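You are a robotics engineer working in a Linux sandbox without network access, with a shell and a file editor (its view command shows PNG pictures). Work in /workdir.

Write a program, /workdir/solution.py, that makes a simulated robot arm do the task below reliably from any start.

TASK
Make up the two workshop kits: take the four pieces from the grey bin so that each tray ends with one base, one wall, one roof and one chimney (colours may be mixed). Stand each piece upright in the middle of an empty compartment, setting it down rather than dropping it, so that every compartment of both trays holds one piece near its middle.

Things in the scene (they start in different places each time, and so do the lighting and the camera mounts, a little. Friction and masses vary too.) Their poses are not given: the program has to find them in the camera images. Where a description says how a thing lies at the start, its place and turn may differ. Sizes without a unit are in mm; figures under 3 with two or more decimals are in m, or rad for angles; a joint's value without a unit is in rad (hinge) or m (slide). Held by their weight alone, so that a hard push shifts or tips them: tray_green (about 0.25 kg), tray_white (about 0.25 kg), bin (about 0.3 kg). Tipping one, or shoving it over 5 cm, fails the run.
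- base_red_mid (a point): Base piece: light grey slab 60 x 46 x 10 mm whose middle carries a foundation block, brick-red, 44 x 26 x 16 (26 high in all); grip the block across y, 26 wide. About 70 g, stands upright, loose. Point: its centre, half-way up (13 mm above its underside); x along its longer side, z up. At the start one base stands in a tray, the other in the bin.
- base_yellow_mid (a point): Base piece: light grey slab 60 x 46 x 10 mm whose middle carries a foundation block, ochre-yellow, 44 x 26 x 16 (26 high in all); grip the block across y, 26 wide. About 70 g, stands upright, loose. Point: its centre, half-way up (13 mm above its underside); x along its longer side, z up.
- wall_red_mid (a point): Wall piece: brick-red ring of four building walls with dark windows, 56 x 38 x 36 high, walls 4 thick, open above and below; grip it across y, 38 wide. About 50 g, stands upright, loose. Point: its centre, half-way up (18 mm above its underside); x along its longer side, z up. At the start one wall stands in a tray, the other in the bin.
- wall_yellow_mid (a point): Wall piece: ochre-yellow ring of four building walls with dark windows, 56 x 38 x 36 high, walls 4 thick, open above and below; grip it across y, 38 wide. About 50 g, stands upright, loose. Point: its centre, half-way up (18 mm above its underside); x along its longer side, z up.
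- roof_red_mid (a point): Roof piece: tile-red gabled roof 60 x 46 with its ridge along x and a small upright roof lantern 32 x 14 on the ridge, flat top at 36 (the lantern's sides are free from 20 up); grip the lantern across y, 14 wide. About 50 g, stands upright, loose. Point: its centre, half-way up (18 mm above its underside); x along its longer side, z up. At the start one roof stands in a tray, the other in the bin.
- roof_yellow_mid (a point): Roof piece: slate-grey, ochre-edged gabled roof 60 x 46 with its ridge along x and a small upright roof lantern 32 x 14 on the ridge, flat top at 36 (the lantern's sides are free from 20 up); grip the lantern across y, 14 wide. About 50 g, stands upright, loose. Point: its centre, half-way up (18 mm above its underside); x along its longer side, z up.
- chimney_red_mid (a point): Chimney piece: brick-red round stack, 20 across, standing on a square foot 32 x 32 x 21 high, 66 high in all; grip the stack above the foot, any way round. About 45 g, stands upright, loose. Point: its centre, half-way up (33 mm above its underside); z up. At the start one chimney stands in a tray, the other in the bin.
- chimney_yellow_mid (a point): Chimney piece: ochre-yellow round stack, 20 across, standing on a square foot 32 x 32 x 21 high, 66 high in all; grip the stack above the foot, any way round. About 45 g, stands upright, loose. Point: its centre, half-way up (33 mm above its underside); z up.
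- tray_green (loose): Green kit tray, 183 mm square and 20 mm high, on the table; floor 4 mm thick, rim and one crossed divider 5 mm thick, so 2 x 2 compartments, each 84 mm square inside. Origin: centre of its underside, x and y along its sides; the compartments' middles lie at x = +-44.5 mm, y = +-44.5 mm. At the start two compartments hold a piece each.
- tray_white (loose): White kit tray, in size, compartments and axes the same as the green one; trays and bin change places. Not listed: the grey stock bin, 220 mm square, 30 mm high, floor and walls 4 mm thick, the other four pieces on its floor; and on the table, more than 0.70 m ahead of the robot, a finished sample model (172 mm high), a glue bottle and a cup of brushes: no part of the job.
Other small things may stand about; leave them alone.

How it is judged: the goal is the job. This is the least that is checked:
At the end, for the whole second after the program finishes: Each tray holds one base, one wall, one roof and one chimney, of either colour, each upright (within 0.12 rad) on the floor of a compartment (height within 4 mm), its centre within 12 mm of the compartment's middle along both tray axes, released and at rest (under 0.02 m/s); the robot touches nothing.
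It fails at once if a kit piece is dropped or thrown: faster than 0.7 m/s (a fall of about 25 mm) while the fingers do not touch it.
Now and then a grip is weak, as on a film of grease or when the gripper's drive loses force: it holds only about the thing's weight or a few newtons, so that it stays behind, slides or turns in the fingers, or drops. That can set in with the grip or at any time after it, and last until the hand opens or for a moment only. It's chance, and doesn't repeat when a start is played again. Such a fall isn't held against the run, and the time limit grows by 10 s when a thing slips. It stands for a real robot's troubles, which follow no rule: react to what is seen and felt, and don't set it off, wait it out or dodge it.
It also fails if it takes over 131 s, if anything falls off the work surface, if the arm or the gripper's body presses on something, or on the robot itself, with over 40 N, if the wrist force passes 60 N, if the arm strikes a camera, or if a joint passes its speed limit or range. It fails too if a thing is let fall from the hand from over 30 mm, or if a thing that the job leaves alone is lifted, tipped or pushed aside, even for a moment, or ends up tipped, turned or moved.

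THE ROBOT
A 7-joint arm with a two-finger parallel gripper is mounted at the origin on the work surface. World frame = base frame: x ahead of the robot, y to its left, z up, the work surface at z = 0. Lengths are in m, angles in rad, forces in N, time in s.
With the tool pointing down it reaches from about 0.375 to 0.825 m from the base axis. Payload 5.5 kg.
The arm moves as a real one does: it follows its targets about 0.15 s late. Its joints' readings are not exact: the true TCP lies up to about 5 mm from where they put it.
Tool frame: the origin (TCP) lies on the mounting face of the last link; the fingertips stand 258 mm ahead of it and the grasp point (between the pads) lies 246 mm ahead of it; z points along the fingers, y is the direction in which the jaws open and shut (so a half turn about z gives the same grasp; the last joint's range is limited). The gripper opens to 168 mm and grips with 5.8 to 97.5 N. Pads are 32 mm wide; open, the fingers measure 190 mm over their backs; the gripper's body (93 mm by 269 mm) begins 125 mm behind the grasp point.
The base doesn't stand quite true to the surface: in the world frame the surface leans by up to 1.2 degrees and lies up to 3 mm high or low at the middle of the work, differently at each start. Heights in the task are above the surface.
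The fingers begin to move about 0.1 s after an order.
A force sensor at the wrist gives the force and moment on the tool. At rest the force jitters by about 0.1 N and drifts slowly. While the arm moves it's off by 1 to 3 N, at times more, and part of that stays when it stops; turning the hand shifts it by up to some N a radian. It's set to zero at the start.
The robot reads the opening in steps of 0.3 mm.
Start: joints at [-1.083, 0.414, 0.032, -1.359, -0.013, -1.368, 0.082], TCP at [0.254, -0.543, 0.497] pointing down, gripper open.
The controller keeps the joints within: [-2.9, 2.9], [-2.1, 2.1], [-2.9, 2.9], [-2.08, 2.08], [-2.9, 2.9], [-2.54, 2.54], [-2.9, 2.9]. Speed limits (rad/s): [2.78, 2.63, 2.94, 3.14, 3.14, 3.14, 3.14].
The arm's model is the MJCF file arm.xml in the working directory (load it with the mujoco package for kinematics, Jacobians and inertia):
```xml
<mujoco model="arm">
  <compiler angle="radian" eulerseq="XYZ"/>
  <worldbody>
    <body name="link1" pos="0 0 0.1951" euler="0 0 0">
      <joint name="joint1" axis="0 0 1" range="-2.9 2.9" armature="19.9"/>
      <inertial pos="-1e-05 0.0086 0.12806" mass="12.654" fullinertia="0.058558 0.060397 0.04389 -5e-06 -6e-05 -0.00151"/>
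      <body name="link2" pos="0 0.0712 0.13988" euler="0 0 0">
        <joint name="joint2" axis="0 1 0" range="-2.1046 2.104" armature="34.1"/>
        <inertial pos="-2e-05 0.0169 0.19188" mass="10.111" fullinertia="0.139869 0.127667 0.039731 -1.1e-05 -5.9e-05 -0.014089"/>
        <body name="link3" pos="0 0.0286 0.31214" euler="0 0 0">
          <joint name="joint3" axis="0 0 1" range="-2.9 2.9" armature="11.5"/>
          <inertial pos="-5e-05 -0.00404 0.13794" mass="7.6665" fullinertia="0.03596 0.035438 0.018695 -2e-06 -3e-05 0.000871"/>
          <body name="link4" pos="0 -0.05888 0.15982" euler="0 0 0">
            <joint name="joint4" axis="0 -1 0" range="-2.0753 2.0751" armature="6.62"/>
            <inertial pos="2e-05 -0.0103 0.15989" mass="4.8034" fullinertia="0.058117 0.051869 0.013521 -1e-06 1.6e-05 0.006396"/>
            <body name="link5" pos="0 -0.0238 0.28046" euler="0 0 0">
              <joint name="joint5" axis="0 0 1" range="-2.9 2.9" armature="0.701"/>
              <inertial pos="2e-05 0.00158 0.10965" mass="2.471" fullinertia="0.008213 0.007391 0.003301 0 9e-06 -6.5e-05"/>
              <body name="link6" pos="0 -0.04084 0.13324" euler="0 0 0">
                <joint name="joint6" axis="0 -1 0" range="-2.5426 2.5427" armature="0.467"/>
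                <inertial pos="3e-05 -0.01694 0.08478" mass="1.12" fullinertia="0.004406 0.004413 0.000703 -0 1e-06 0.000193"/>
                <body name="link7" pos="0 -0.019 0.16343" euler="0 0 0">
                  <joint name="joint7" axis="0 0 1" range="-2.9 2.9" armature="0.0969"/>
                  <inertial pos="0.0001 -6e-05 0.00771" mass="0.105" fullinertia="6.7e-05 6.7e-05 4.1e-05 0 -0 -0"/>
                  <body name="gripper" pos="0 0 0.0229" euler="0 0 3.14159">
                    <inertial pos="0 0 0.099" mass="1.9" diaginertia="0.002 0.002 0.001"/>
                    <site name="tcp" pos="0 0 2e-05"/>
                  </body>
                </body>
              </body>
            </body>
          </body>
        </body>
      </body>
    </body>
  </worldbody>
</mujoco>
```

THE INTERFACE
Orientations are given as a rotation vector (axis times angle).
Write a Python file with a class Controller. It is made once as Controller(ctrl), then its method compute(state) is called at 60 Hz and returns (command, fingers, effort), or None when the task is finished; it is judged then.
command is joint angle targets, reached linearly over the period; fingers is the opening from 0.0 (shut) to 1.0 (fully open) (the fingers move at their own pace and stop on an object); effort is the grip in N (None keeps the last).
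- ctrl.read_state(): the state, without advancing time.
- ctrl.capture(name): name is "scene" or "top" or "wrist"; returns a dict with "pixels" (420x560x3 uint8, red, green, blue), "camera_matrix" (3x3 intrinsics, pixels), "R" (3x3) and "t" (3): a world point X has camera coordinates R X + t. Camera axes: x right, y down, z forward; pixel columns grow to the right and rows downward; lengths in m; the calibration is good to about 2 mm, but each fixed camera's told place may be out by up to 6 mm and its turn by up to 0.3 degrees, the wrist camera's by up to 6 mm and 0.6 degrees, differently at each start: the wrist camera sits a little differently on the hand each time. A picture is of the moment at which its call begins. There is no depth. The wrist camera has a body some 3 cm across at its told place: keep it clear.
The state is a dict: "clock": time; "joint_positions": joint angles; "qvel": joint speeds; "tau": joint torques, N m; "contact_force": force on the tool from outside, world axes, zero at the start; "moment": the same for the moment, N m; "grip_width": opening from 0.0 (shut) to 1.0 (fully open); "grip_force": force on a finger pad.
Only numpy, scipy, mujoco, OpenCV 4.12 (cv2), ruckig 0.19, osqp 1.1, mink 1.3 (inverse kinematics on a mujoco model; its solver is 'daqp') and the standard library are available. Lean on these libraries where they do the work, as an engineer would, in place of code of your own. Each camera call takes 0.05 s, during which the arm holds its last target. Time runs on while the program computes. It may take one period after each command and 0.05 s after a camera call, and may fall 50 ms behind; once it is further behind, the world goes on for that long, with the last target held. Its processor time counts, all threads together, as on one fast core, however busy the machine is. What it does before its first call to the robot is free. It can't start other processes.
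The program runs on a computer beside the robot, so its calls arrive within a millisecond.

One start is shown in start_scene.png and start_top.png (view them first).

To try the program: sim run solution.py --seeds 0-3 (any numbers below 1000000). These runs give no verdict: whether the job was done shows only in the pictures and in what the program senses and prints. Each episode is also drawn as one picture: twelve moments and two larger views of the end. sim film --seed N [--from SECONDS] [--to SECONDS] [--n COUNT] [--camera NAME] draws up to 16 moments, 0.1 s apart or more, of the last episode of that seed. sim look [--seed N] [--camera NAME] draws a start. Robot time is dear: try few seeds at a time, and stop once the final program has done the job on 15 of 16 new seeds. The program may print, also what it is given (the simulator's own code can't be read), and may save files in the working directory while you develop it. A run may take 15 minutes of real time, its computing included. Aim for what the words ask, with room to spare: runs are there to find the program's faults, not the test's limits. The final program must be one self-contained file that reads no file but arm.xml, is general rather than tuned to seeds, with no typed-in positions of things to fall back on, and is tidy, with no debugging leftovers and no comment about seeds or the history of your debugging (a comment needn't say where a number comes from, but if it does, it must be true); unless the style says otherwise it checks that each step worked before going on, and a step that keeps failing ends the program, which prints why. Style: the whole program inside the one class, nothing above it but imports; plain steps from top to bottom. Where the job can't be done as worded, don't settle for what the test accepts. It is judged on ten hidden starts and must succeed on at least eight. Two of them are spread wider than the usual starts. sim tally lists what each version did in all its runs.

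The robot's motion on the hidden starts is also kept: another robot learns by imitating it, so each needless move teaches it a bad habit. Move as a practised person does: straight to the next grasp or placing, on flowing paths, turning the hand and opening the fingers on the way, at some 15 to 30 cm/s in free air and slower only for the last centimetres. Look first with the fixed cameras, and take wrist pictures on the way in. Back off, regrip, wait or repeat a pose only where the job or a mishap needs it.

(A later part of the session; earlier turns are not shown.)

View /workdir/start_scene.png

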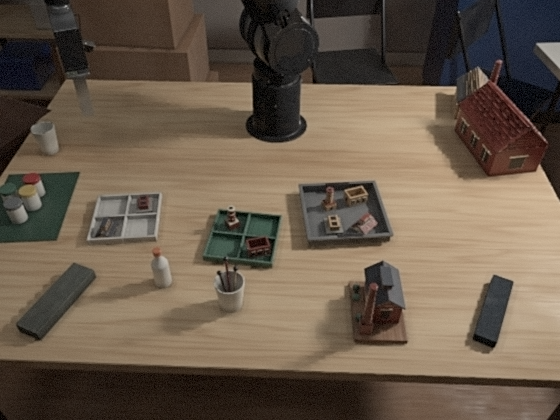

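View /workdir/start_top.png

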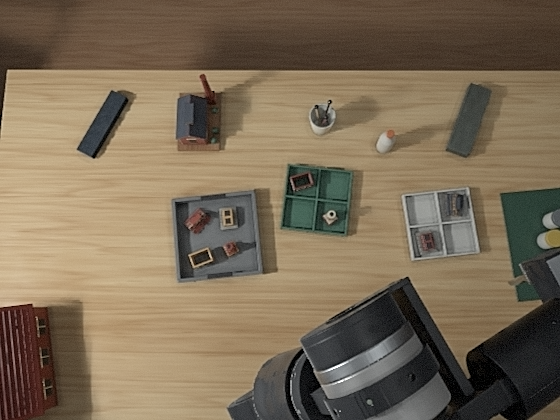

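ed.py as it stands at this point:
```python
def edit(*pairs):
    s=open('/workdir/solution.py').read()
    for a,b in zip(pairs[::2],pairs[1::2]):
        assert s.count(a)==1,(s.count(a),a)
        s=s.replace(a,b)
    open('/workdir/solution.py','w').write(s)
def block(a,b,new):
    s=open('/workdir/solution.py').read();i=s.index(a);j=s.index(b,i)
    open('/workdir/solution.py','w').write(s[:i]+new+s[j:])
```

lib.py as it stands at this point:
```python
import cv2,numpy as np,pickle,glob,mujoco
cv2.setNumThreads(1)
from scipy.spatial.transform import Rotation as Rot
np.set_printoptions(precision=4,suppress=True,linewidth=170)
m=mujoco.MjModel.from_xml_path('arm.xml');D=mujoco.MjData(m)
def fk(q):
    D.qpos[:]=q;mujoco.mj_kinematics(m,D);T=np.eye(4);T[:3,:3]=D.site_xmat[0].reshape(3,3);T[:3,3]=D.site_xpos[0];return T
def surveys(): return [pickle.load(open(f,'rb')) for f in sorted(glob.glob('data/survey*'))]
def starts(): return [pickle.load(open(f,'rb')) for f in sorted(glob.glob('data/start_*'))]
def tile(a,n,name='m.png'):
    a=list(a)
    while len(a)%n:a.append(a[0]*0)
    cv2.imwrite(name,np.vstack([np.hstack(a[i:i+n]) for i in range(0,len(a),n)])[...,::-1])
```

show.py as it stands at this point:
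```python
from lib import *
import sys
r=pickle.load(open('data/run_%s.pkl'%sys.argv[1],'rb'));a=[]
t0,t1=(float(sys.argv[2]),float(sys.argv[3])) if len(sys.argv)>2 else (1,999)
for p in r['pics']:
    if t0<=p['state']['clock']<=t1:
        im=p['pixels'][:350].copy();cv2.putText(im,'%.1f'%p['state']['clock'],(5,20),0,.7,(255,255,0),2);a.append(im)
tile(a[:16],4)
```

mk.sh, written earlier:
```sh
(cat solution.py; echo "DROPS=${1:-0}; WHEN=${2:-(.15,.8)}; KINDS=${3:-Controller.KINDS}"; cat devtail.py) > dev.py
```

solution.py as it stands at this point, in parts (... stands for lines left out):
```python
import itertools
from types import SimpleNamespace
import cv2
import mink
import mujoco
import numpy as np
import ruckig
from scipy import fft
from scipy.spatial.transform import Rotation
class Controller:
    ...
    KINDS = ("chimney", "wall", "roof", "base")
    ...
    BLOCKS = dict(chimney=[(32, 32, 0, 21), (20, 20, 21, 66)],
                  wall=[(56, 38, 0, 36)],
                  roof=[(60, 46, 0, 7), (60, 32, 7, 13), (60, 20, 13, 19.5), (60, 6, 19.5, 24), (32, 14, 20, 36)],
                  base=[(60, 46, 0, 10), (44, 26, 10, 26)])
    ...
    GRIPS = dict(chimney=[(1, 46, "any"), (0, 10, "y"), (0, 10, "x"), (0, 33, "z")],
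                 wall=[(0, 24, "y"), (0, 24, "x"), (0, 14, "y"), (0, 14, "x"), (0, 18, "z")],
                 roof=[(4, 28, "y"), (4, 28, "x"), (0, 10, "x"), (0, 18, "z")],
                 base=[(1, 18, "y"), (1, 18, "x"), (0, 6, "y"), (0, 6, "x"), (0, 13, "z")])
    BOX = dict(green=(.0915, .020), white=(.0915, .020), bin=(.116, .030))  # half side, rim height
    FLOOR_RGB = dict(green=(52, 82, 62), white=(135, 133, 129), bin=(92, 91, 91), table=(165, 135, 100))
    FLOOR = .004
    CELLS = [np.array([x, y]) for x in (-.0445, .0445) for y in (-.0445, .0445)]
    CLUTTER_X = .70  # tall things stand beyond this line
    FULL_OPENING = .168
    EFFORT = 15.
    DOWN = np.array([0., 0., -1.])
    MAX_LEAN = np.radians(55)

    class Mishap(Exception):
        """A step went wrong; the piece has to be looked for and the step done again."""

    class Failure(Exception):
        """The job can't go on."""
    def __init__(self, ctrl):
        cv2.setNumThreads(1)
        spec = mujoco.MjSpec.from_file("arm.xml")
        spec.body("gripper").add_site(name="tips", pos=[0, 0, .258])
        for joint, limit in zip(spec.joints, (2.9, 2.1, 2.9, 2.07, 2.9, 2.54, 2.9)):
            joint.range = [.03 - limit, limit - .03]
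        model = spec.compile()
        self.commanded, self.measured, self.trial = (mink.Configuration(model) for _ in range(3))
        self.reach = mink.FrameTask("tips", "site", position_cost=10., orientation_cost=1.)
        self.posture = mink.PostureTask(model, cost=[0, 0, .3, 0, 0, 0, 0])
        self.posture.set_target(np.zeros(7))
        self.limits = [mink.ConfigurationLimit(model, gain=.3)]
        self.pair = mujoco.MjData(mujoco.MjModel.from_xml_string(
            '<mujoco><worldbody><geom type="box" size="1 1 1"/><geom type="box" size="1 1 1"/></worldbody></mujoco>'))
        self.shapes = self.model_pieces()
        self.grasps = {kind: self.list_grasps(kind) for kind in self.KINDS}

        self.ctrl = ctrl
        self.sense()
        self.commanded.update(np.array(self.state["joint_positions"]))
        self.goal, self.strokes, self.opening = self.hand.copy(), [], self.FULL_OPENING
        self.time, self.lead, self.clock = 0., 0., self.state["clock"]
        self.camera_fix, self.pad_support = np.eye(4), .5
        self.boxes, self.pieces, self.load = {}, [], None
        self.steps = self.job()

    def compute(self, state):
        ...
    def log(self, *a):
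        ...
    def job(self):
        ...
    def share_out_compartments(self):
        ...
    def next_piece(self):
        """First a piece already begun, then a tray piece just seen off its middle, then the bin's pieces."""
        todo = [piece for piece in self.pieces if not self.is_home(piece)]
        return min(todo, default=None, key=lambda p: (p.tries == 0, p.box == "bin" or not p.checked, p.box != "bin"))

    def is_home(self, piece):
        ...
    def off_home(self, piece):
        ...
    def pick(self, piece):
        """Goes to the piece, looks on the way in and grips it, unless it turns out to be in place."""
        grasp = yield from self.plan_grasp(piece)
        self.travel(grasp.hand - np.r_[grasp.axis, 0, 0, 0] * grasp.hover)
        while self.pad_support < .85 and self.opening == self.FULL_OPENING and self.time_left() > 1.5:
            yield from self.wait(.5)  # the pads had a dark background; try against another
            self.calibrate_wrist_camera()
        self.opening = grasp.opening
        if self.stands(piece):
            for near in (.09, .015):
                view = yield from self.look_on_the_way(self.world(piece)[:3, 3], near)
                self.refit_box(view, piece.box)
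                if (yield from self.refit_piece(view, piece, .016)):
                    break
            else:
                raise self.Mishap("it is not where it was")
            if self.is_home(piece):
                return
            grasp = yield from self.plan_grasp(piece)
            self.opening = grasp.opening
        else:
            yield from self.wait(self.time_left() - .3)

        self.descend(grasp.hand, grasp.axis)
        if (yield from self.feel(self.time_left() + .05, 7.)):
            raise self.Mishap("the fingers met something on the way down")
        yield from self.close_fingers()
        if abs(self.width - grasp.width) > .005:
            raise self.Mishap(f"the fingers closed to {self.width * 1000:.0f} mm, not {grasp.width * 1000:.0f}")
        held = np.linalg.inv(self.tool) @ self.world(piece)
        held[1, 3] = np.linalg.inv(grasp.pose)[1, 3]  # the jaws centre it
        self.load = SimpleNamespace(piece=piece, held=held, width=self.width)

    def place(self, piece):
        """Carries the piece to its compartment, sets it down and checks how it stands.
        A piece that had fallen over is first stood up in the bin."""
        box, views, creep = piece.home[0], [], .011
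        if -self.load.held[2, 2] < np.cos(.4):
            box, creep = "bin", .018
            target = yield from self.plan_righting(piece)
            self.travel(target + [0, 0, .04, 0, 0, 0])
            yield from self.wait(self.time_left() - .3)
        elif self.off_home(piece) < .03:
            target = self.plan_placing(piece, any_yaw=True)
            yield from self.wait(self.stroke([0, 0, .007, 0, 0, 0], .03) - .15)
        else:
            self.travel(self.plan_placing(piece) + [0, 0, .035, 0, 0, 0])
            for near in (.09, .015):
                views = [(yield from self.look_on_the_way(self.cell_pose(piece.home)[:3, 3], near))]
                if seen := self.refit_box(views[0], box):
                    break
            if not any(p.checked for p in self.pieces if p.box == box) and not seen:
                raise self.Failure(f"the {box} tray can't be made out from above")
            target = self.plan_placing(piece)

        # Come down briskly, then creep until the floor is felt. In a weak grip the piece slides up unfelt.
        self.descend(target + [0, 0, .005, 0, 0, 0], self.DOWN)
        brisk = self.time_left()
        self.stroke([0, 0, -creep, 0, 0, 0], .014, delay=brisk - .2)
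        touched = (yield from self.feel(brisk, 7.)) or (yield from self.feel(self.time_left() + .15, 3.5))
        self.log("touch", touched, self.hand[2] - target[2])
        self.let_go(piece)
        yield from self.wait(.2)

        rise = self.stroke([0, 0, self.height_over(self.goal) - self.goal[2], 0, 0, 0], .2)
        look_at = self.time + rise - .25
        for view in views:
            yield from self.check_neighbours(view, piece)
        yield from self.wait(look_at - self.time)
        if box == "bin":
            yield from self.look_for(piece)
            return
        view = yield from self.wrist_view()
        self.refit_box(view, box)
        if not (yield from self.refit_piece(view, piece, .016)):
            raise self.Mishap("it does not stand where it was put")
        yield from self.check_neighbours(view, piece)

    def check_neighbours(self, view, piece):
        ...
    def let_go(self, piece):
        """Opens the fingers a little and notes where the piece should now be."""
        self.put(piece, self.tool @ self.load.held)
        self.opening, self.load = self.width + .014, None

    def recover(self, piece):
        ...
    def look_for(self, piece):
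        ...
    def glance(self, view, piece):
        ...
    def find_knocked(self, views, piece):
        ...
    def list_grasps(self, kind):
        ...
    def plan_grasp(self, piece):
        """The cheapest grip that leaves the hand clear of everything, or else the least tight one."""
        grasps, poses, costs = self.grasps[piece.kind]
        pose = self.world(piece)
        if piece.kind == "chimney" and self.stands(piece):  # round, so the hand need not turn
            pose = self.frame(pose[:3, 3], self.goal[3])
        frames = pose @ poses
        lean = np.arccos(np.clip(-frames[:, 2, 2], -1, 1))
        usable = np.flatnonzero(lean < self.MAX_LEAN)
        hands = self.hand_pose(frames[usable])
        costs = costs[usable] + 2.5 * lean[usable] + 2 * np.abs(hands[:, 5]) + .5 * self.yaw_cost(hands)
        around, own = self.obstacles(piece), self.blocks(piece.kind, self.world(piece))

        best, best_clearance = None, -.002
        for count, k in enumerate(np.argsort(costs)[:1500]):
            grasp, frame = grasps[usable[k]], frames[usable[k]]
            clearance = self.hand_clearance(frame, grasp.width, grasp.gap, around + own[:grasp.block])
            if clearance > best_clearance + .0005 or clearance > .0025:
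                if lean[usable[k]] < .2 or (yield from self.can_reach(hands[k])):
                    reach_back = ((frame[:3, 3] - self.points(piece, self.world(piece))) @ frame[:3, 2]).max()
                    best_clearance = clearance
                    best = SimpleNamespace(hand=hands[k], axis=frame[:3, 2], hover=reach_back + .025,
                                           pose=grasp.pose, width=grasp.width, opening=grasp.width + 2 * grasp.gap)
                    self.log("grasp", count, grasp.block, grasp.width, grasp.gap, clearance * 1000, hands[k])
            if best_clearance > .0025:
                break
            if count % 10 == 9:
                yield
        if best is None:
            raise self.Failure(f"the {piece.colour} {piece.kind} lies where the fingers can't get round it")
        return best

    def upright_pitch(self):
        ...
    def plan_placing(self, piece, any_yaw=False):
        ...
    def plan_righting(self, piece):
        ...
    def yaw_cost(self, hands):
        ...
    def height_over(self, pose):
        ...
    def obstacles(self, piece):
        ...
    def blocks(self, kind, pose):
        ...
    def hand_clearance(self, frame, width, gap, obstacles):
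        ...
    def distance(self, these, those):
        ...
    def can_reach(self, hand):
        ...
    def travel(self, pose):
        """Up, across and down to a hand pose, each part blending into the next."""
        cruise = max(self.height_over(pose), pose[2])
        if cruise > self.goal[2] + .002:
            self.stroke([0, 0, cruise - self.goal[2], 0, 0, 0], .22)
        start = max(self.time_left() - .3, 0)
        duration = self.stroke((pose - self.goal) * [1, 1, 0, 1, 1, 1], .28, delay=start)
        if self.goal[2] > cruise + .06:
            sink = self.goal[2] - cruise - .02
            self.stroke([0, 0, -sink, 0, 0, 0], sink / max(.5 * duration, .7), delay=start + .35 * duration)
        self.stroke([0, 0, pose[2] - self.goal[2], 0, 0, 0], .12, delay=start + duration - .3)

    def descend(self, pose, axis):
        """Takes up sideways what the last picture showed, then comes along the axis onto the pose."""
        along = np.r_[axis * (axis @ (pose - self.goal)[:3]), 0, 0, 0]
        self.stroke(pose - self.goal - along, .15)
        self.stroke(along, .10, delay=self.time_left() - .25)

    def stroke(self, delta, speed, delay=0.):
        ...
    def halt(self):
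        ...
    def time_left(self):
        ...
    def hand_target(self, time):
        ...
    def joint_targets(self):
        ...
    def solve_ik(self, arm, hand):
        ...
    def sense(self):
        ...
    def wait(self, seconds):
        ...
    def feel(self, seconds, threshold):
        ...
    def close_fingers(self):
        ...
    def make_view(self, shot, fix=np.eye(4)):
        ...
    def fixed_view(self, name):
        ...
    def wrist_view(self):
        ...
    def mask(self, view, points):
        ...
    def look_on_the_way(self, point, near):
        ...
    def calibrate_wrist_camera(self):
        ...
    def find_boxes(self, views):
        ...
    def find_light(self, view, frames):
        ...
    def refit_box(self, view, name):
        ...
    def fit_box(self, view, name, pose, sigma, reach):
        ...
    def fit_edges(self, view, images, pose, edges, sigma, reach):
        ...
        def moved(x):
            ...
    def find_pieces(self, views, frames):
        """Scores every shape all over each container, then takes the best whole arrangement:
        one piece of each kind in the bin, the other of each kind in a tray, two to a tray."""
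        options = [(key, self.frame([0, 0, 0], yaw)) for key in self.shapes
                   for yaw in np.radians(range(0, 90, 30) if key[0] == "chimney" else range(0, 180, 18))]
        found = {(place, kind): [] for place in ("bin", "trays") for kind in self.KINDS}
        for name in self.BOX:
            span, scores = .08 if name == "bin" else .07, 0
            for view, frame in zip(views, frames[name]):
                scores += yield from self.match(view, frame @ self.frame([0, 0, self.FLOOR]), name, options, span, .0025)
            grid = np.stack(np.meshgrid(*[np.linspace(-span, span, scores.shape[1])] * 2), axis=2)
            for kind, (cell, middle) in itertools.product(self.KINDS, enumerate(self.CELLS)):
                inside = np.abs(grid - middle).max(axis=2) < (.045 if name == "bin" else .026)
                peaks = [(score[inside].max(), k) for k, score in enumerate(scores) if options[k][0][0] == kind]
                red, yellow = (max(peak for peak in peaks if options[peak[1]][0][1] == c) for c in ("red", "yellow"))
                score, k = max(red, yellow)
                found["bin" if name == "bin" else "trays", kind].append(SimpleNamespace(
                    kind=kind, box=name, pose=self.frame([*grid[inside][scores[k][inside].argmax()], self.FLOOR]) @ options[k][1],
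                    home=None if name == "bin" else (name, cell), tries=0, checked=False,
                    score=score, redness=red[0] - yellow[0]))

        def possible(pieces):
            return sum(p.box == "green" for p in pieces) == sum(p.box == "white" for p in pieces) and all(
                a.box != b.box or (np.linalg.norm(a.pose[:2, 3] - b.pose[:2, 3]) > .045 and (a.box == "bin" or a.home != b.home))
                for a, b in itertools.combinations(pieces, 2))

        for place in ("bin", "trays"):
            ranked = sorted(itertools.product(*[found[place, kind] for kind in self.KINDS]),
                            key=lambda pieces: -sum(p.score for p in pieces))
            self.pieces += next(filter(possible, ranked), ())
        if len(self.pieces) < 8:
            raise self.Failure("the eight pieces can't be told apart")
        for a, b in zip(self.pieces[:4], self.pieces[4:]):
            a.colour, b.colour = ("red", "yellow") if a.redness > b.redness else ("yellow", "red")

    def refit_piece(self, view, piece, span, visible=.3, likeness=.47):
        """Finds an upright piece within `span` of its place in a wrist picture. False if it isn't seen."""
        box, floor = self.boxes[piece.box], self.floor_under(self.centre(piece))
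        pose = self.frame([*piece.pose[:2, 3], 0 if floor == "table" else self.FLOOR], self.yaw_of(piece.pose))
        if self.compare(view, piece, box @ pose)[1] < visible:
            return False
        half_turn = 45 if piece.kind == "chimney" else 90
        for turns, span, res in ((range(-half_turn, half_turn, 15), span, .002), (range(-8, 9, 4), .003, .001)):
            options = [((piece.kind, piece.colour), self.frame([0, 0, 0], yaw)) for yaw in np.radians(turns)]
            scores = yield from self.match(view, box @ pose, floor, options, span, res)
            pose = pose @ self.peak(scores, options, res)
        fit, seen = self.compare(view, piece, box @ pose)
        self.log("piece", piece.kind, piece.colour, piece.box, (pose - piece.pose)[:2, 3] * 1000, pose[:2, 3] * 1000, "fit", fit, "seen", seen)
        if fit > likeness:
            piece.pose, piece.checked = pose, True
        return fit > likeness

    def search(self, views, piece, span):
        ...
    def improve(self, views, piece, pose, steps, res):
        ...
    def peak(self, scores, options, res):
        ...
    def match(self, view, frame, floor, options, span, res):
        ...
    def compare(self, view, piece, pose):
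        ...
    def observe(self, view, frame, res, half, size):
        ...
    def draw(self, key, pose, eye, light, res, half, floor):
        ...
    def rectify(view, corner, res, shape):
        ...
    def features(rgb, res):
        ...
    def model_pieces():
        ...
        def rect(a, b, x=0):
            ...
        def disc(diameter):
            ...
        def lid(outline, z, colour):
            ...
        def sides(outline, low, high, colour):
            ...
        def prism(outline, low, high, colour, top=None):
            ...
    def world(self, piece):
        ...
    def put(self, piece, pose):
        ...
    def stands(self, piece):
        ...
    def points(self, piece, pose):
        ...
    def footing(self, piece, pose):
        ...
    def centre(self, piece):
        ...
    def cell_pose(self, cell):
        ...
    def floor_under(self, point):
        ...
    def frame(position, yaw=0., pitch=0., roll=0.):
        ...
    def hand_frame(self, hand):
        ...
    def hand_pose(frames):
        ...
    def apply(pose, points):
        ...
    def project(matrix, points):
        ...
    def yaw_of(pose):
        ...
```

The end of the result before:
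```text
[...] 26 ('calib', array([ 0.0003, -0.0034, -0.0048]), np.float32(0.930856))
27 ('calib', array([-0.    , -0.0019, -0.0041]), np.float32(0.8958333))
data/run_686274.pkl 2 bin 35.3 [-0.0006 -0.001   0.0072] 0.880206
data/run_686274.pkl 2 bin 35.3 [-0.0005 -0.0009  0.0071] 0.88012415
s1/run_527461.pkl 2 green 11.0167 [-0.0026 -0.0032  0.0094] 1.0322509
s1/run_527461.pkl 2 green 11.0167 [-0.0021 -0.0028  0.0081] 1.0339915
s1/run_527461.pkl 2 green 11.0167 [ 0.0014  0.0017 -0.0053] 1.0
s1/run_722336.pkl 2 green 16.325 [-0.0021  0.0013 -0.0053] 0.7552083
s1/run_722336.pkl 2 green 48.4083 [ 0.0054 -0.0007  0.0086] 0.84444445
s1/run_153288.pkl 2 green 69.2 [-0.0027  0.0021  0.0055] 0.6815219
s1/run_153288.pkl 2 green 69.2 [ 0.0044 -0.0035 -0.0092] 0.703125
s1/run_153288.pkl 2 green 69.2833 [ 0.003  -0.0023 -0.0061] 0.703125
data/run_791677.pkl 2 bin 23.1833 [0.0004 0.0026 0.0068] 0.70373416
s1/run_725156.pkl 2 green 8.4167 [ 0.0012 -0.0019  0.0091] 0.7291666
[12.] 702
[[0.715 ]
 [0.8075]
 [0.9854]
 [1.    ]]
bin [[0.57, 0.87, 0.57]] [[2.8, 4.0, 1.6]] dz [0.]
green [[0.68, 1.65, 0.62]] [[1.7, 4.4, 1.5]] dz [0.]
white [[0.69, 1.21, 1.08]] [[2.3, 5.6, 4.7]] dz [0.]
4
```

```bash
cd /workdir; python - <<'E'
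from ed import *
edit('''        self.posture.set_target(np.zeros(7))
''','','''        self.commanded.update(np.array(self.state["joint_positions"]))
''','''        self.commanded.update(np.array(self.state["joint_positions"]))
        self.posture.set_target(self.commanded.q)
''','EFFORT = 15.','EFFORT = 13.',
'''        grasp = yield from self.plan_grasp(piece)
        self.travel(''','''        grasp = yield from self.plan_grasp(piece)
        if grasp.clearance < .001 and piece.box == "bin" and not piece.last:
            piece.last = True  # hemmed in: take its neighbours out first
            return
        self.travel(''',
'''        self.descend(grasp.hand, grasp.axis)
''','''        self.descend(grasp.hand, grasp.axis, .10 if self.stands(piece) and grasp.clearance > .0025 else .035)
''','self.descend(target + [0, 0, .005, 0, 0, 0], self.DOWN)','self.descend(target + [0, 0, .005, 0, 0, 0], np.array([0., 0., -1.]), .10)',
'    DOWN = np.array([0., 0., -1.])\n','',
'def descend(self, pose, axis):','def descend(self, pose, axis, speed):','self.stroke(along, .10,','self.stroke(along, speed,',
'key=lambda p: (p.tries == 0,','key=lambda p: (p.last, p.tries == 0,','tries=0, checked=False,','tries=0, checked=False, last=False,',
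'best, best_clearance = None, -.002','best, best_clearance = None, -.006',
'pose=grasp.pose, width=grasp.width, opening=grasp.width + 2 * grasp.gap)','pose=grasp.pose, width=grasp.width, opening=grasp.width + 2 * grasp.gap,\n                                           clearance=clearance)',
'self.hand[2] - target[2])','(self.hand[2] - target[2]) * 1000)',
'''        rise = self.stroke([0, 0, self.height_over(self.goal) - self.goal[2], 0, 0, 0], .2)
        look_at = self.time + rise - .25
''','''        rise = self.stroke([0, 0, self.height_over(self.goal) + .01 - self.goal[2], 0, 0, 0], .18)
        look_at = self.time + rise - .38
''','start = max(self.time_left() - .3, 0)','start = max(self.time_left() - .34, 0)','delay=start + duration - .3)','delay=start + duration - .36)',
'if fit > likeness:\n            piece.pose, piece.checked = pose, True','if fit > likeness:\n            piece.pose, piece.checked = pose, True',
'''        self.put(piece, self.tool @ self.load.held)
''','''        self.put(piece, self.tool @ self.load.held)
        piece.last = False
''')
E
sed -i 's/(min_z)/(min_z)/' solution.py; mkdir -p s2; mv data/run_* s2/; sh mk.sh 2 "(.25,.8)" "['roof','base','wall']"; sim run dev.py --seeds 18-23 | grep -v drawn; python ss.py
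```

View /workdir/m0.png

```text
seed 18: ran (57.08 s, 0.07 s of it while the program computed)
  peaks (forces smoothed over 0.04 s; joint_speed as a share of its limit): {'wrist_N': 21.04, 'joint_speed': 0.51}
  printed:
    14.9 s, yellow wall: it slipped out of the fingers
    34.1 s, yellow roof: it slipped out of the fingers
    Both kits are made up.
    tag 421835 [1.6, 0.5, 2.0, 2.4, 5.4, 5.4, 3.5, 1.4]
seed 19: ran (43.88 s, 0.11 s of it while the program computed)
  peaks (forces smoothed over 0.04 s; joint_speed as a share of its limit): {'wrist_N': 20.91, 'joint_speed': 0.39}
  printed:
    23.7 s, yellow roof: it slipped out of the fingers
    34.6 s, yellow base: it slipped out of the fingers
    Both kits are made up.
    tag 945420 [4.3, 4.2, 1.1, 2.4, 4.0, 8.0, 2.5, 1.5]
seed 20: ran (39.0 s, 0.08 s of it while the program computed)
  peaks (forces smoothed over 0.04 s; joint_speed as a share of its limit): {'wrist_N': 21.67, 'joint_speed': 0.53}
  printed:
    14.0 s, yellow wall: it slipped out of the fingers
    28.8 s, yellow roof: it slipped out of the fingers
    Both kits are made up.
    tag 139714 [0.5, 1.4, 3.9, 1.7, 1.3, 6.0, 4.2, 1.5]
seed 21: ran (84.21 s, 0.09 s of it while the program computed)
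  peaks (forces smoothed over 0.04 s; joint_speed as a share of its limit): {'wrist_N': 19.76, 'joint_speed': 0.92}
  printed:
    14.4 s, yellow wall: it slipped out of the fingers
    24.3 s, yellow roof: it slipped out of the fingers
    27.3 s, yellow roof: it slipped out of the fingers
    38.3 s, yellow base: it slipped out of the fingers
    Both kits are made up.
    tag 121788 [1.3, 0.2, 0.8, 4.4, 4.8, 2.4, 4.0, 2.7]
seed 22: ran (49.02 s, 0.05 s of it while the program computed)
  peaks (forces smoothed over 0.04 s; joint_speed as a share of its limit): {'wrist_N': 15.94, 'joint_speed': 0.46}
  printed:
    19.8 s, red roof: it slipped out of the fingers
    37.6 s, red base: it slipped out of the fingers
    40.7 s, red base: it slipped out of the fingers
    42.9 s, red base: it slipped out of the fingers
    Both kits are made up.
    tag 412866 [1.0, 5.8, 4.4, 0.8, 3.0, 5.8, 4.5, 3.8]
seed 23: ran (46.52 s, 0.08 s of it while the program computed)
  peaks (forces smoothed over 0.04 s; joint_speed as a share of its limit): {'wrist_N': 27.66, 'joint_speed': 0.57}
  printed:
    12.6 s, yellow wall: it slipped out of the fingers
    36.5 s, yellow base: it slipped out of the fingers
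    Both kits are made up.
    tag 109457 [1.0, 0.9, 1.2, 0.6, 8.0, 2.0, 2.6, 4.5]
6 run
6
```

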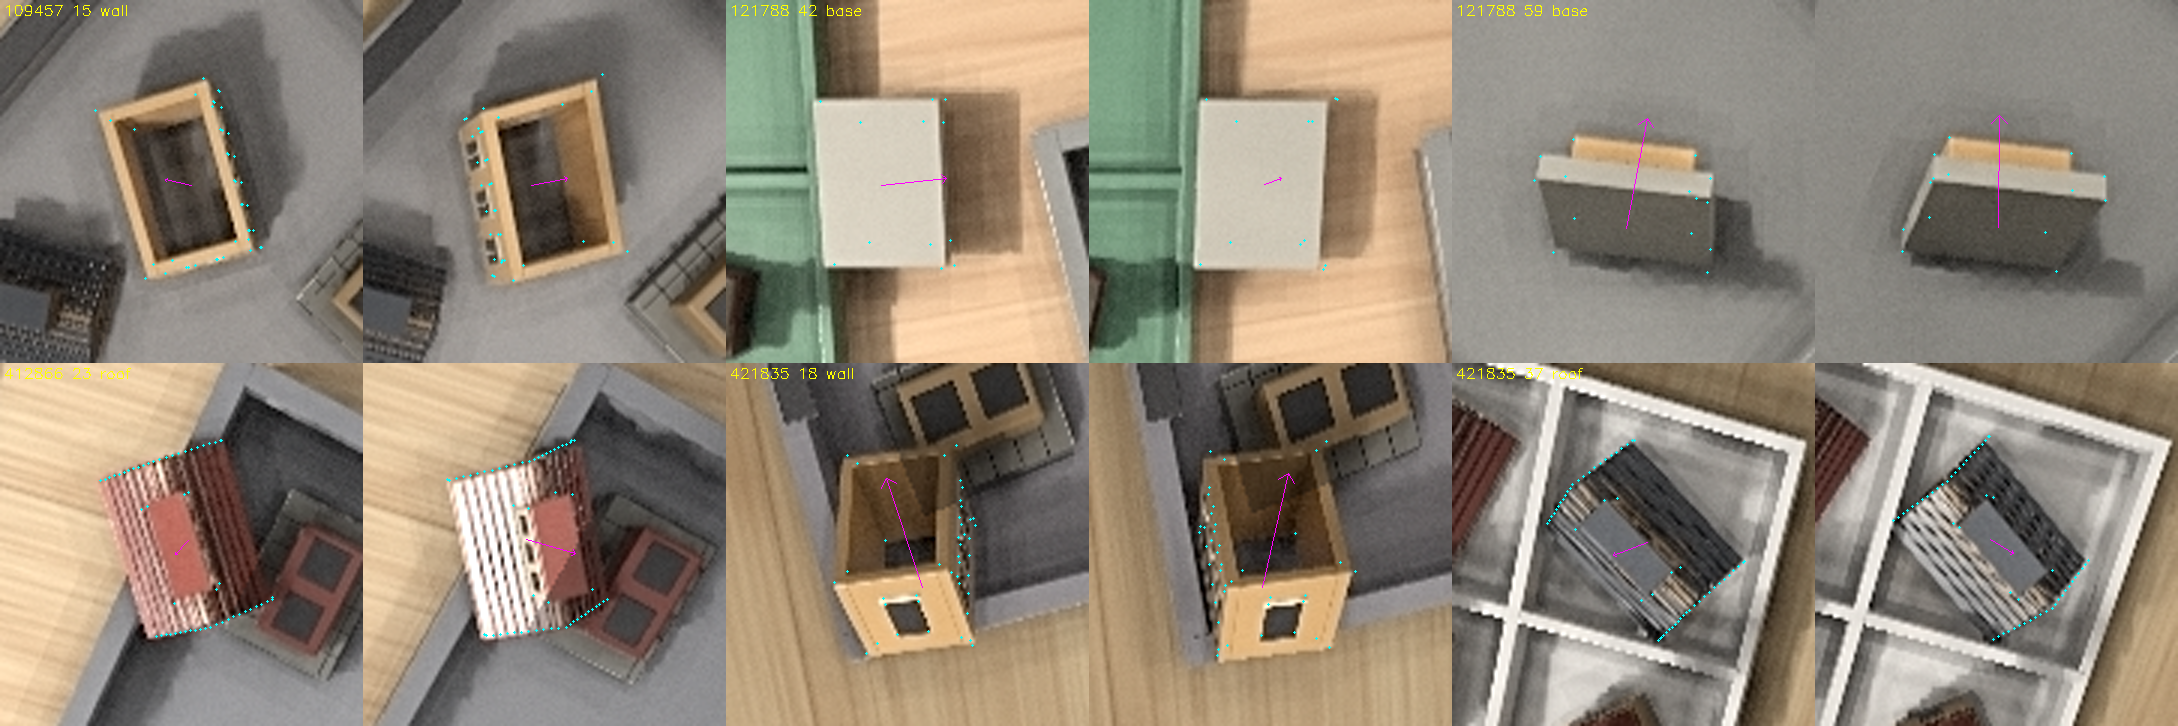

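```bash
cd /workdir; grep -v "INJECT\|box\|refit" data/run_412866.txt | awk '$1>37' | cut -c1-140;grep -v "INJECT\|box\|refit" data/run_121788.txt | awk '$1>24' | cut -c1-140; python - <<'E'
from lib import *
lim=np.array([2.78,2.63,2.94,3.14,3.14,3.14,3.14])
for f in glob.glob('*/run_*.pkl'):
    r=pickle.load(open(f,'rb'))['rec'];V=np.array([abs(x[0]['qvel'])/lim for x in r]);i,j=np.unravel_index(V.argmax(),V.shape)
    if V.max()>.52:print(f,V.max().round(2),'joint',j+1,'t %.1f'%r[i][0]['clock'],r[i][0]['joint_positions'].round(2),r[i][1].round(2))
print([l.split()[-1] for f in glob.glob('data/run_*.txt') for l in open(f) if 'touch' in l])
E
python show.py 412866 37 46; cp m.png m2.png; python show.py 121788 24 30; python -c "
import cv2,numpy as np;cv2.imwrite('m.png',np.vstack([cv2.imread('m2.png'),cv2.imread('m.png')]))"
```

View /workdir/m.png

```text
37.60 MISHAP base
38.35 piece base red white [ -2.6919 -13.8836] [ -41.8076 -138.5886] fit 0.70 seen 0.79
38.37 piece wall yellow green [-0.9843  7.0022] [-44.8696  51.2542] fit 0.74 seen 1.00
38.38 piece wall red white [ 0.9272 -0.3746] [ 42.099  -48.4764] fit 0.70 seen 1.00
38.38 grasp 0 1 0.03 0.01 4.00 [ 0.5027  0.1989  0.0112  0.155   0.007  -0.0053]
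38.47 piece base red white [0. 0.] [ -41.8076 -138.5886] fit 0.69 seen 0.82
38.47 grasp 0 1 0.03 0.01 4.00 [ 0.5027  0.1989  0.0114  0.1546  0.0074 -0.0057]
40.70 MISHAP base
41.30 piece base red white [ 2.0394 -1.9598] [ -43.4069 -142.677 ] fit 0.76 seen 0.97
41.32 piece wall yellow green [-0.0022 -1.    ] [-44.8718  50.2542] fit 0.73 seen 1.00
41.33 piece wall red white [-0.7492 -1.8544] [ 41.3497 -50.3307] fit 0.67 seen 1.00
41.33 grasp 0 1 0.03 0.01 4.00 [ 0.5018  0.1966  0.0117  0.1577  0.0147 -0.0177]
41.42 piece base red white [0.9998 0.0199] [ -42.4071 -142.6571] fit 0.75 seen 0.97
41.42 grasp 0 1 0.03 0.01 4.00 [ 0.5027  0.1965  0.0123  0.1563  0.0151 -0.0197]
42.95 MISHAP base
43.55 piece base red white [ 1.0193 -0.9803] [ -45.279 -145.199] fit 0.76 seen 0.96
43.57 piece wall yellow green [0. 0.] [-44.8718  50.2542] fit 0.73 seen 1.00
43.58 piece wall red white [0. 0.] [ 41.3497 -50.3307] fit 0.68 seen 1.00
43.58 grasp 0 1 0.03 0.01 4.00 [ 0.5001  0.1936  0.0127  0.1551  0.0149 -0.0203]
43.67 piece base red white [0. 0.] [ -45.279 -145.199] fit 0.76 seen 0.95
43.67 grasp 0 1 0.03 0.01 4.00 [ 0.5001  0.194   0.0126  0.1554  0.0158 -0.022 ]
46.57 touch True 2.03
46.78 piece roof yellow white [0. 1.] [-40.   43.5] fit 0.50 seen 1.00
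47.17 piece base red white [ 1.     -0.0019] [-43.7011 -44.3861] fit 0.64 seen 0.84
24.32 MISHAP roof
24.99 piece roof yellow bin [-9.7865  3.6069] [ 32.4431 -34.4154] fit 0.72 seen 0.87
25.01 piece base yellow bin [0. 0.] [48.7601 58.142 ] fit 0.76 seen 1.00
25.01 grasp 0 4 0.01 0.01 0.00 [ 0.4733 -0.2537  0.033  -0.0046  0.0187 -0.0072]
25.01 grasp 1 4 0.01 0.01 4.50 [ 0.4733 -0.2537  0.033  -0.0046  0.0187 -0.0072]
25.09 piece roof yellow bin [0. 0.] [ 32.4431 -34.4154] fit 0.71 seen 0.88
25.09 grasp 0 4 0.01 0.01 4.50 [ 0.4733 -0.2537  0.033  -0.0048  0.0177 -0.0078]
27.34 MISHAP roof
27.93 piece roof yellow bin [ 1.9233 -1.1407] [ 30.0131 -34.3188] fit 0.76 seen 0.83
27.94 piece base yellow bin [0. 0.] [48.7601 58.142 ] fit 0.80 seen 1.00
27.94 grasp 0 4 0.01 0.01 4.50 [ 0.471  -0.2536  0.033  -0.0042  0.0191 -0.0079]
28.02 piece roof yellow bin [0. 0.] [ 30.0131 -34.3188] fit 0.76 seen 0.83
28.02 grasp 0 4 0.01 0.01 4.50 [ 0.471  -0.2537  0.033  -0.0041  0.0201 -0.008 ]
33.21 touch True 1.54
33.42 piece wall red white [-1.2601 -0.642 ] [-43.7601  46.858 ] fit 0.62 seen 1.00
33.81 piece roof yellow white [-0.0004 -1.    ] [-44.1735 -45.2746] fit 0.66 seen 0.65
33.81 grasp 0 1 0.03 0.01 4.00 [ 0.4832 -0.1602  0.022  -0.1768  0.0184 -0.0113]
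35.91 piece base yellow bin [0. 0.] [48.7601 58.142 ] fit 0.79 seen 1.00
35.91 grasp 0 1 0.03 0.01 4.00 [ 0.482  -0.1607  0.0221 -0.1776  0.0183 -0.0113]
38.34 MISHAP base
39.09 piece base yellow green [-9.753  30.0812] [  -4.4816 -116.1897] fit 0.26 seen 0.99
40.52 piece base yellow green [-6.7367 32.0565] [  -1.4653 -114.2145] fit 0.28 seen 1.00
41.61 piece chimney red green [0. 0.] [-46.9659 -39.7412] fit 0.78 seen 1.00
46.81 search base yellow [((0.56), 162), ((0.4), 131), ((0.32), 175), ((0.31), 161)] [ 0.5357 -0.0431  0.0225] [-0.0155 -0.3146 -0.9491]
46.86 grasp 27 0 0.06 0.01 7.64 [ 0.5363 -0.0422  0.0227 -1.7     0.7283  0.0503]
51.54 righting [ 0.4369 -0.2454  0.0298  0.7996 -0.5236  0.    ] -2.09
55.19 touch True 5.36
63.79 search base yellow [((0.74), 125), ((0.74), 126), ((0.64), 126), ((0.58), 124)] [ 0.4334 -0.2482  0.0356] [ 0.6409  0.5095 -0.5742]
63.81 grasp 1 0 0.06 0.01 0.00 [ 0.4349 -0.2471  0.0295  0.6663  0.8734 -0.0169]
63.83 grasp 2 0 0.06 0.01 6.87 [ 0.4349 -0.2471  0.0295  0.6663  0.8734 -0.0169]
68.69 righting [ 0.4376 -0.2256  0.0207 -1.7781 -0.9599  0.    ] -1.31
73.58 touch True 1.22
76.72 piece base yellow bin [ 1.1155 -3.4287] [ 1.8638 -1.5475] fit 0.79 seen 1.00
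76.72 grasp 0 1 0.03 0.01 4.00 [ 0.4336 -0.2228  0.0227 -0.2037  0.0194 -0.0144]
77.96 piece base yellow bin [0. 0.] [ 1.8638 -1.5475] fit 0.75 seen 1.00
77.96 grasp 0 1 0.03 0.01 4.00 [ 0.4347 -0.2227  0.0234 -0.2023  0.0202 -0.0154]
81.74 touch True 1.49
82.36 piece base yellow green [ 4.     -0.0113] [ 48.8906 -44.9025] fit 0.76 seen 0.84
s2/run_283263.pkl 0.53 joint 7 t 25.0 [ 0.31  0.49 -0.   -1.67 -0.   -0.98 -0.67] [ 0.55  0.13  0.08  0.98 -0.   -0.  ]
data/run_139714.pkl 0.53 joint 7 t 30.9 [-0.29  0.24  0.03 -1.92 -0.02 -0.99 -1.39] [ 0.43 -0.16  0.12  1.14  0.01  0.  ]
data/run_121788.pkl 0.92 joint 7 t 54.0 [-0.56  0.2   0.03 -1.99  0.31 -0.8  -1.07] [ 0.46 -0.2   0.11  0.34 -0.28  0.01]
data/run_109457.pkl 0.57 joint 7 t 34.1 [-0.08  0.36  0.03 -1.82 -0.02 -0.97  0.92] [ 0.51 -0.07  0.1  -0.96 -0.   -0.  ]
s1/run_527461.pkl 0.75 joint 7 t 24.5 [ 0.16  0.12 -0.17 -2.04  0.33 -0.76 -0.79] [ 0.48  0.05  0.14  0.56 -0.33  0.04]
s1/run_722336.pkl 0.56 joint 7 t 24.0 [ 0.48  0.38  0.   -1.57  0.08 -1.21  1.46] [ 0.5   0.24  0.17 -1.01  0.07 -0.01]
s1/run_959181.pkl 0.53 joint 7 t 18.2 [-0.32  0.56  0.   -1.46 -0.01 -1.13 -0.98] [ 0.57 -0.24  0.11  0.66  0.02  0.  ]
s1/run_700007.pkl 0.55 joint 1 t 3.1 [-0.08 -0.09 -0.03 -2.04  0.   -1.19  1.02] [ 0.33 -0.08  0.21 -1.14  0.    0.  ]
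s1/run_153288.pkl 0.85 joint 7 t 30.3 [ 0.1   0.14 -0.22 -2.04  0.46 -0.74 -0.88] [ 0.49  0.03  0.14  0.44 -0.38  0.1 ]
['-0.23', '-6.00', '3.83', '0.15', '-3.18', '2.41', '1.84', '2.03', '-0.31', '-1.49', '-0.03', '3.71', '-4.32', '3.02', '1.54', '5.36', '1.22', '1.49', '2.55', '2.65', '6.54', '-0.99', '-4.72', '0.63', '1.62', '-0.72']
```

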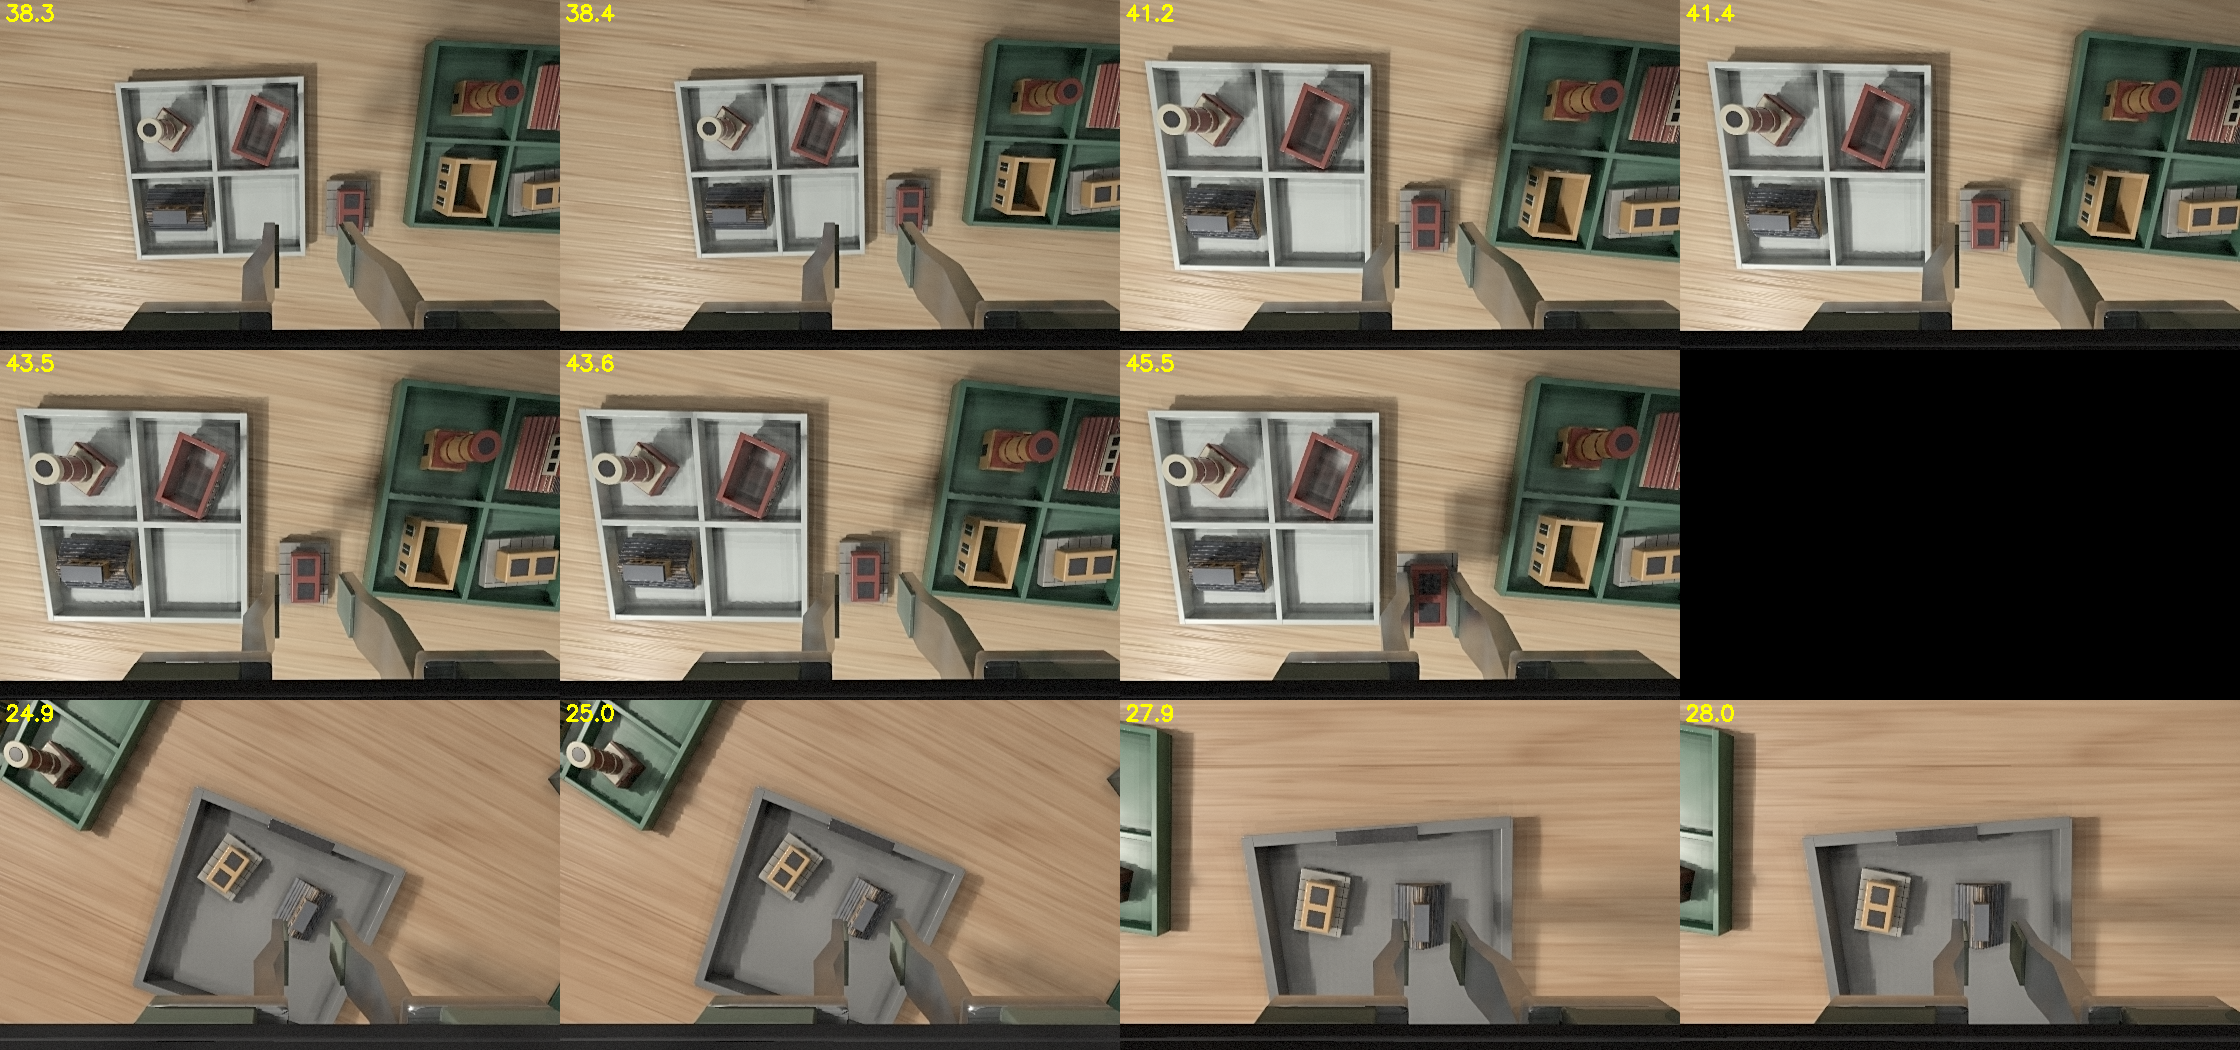

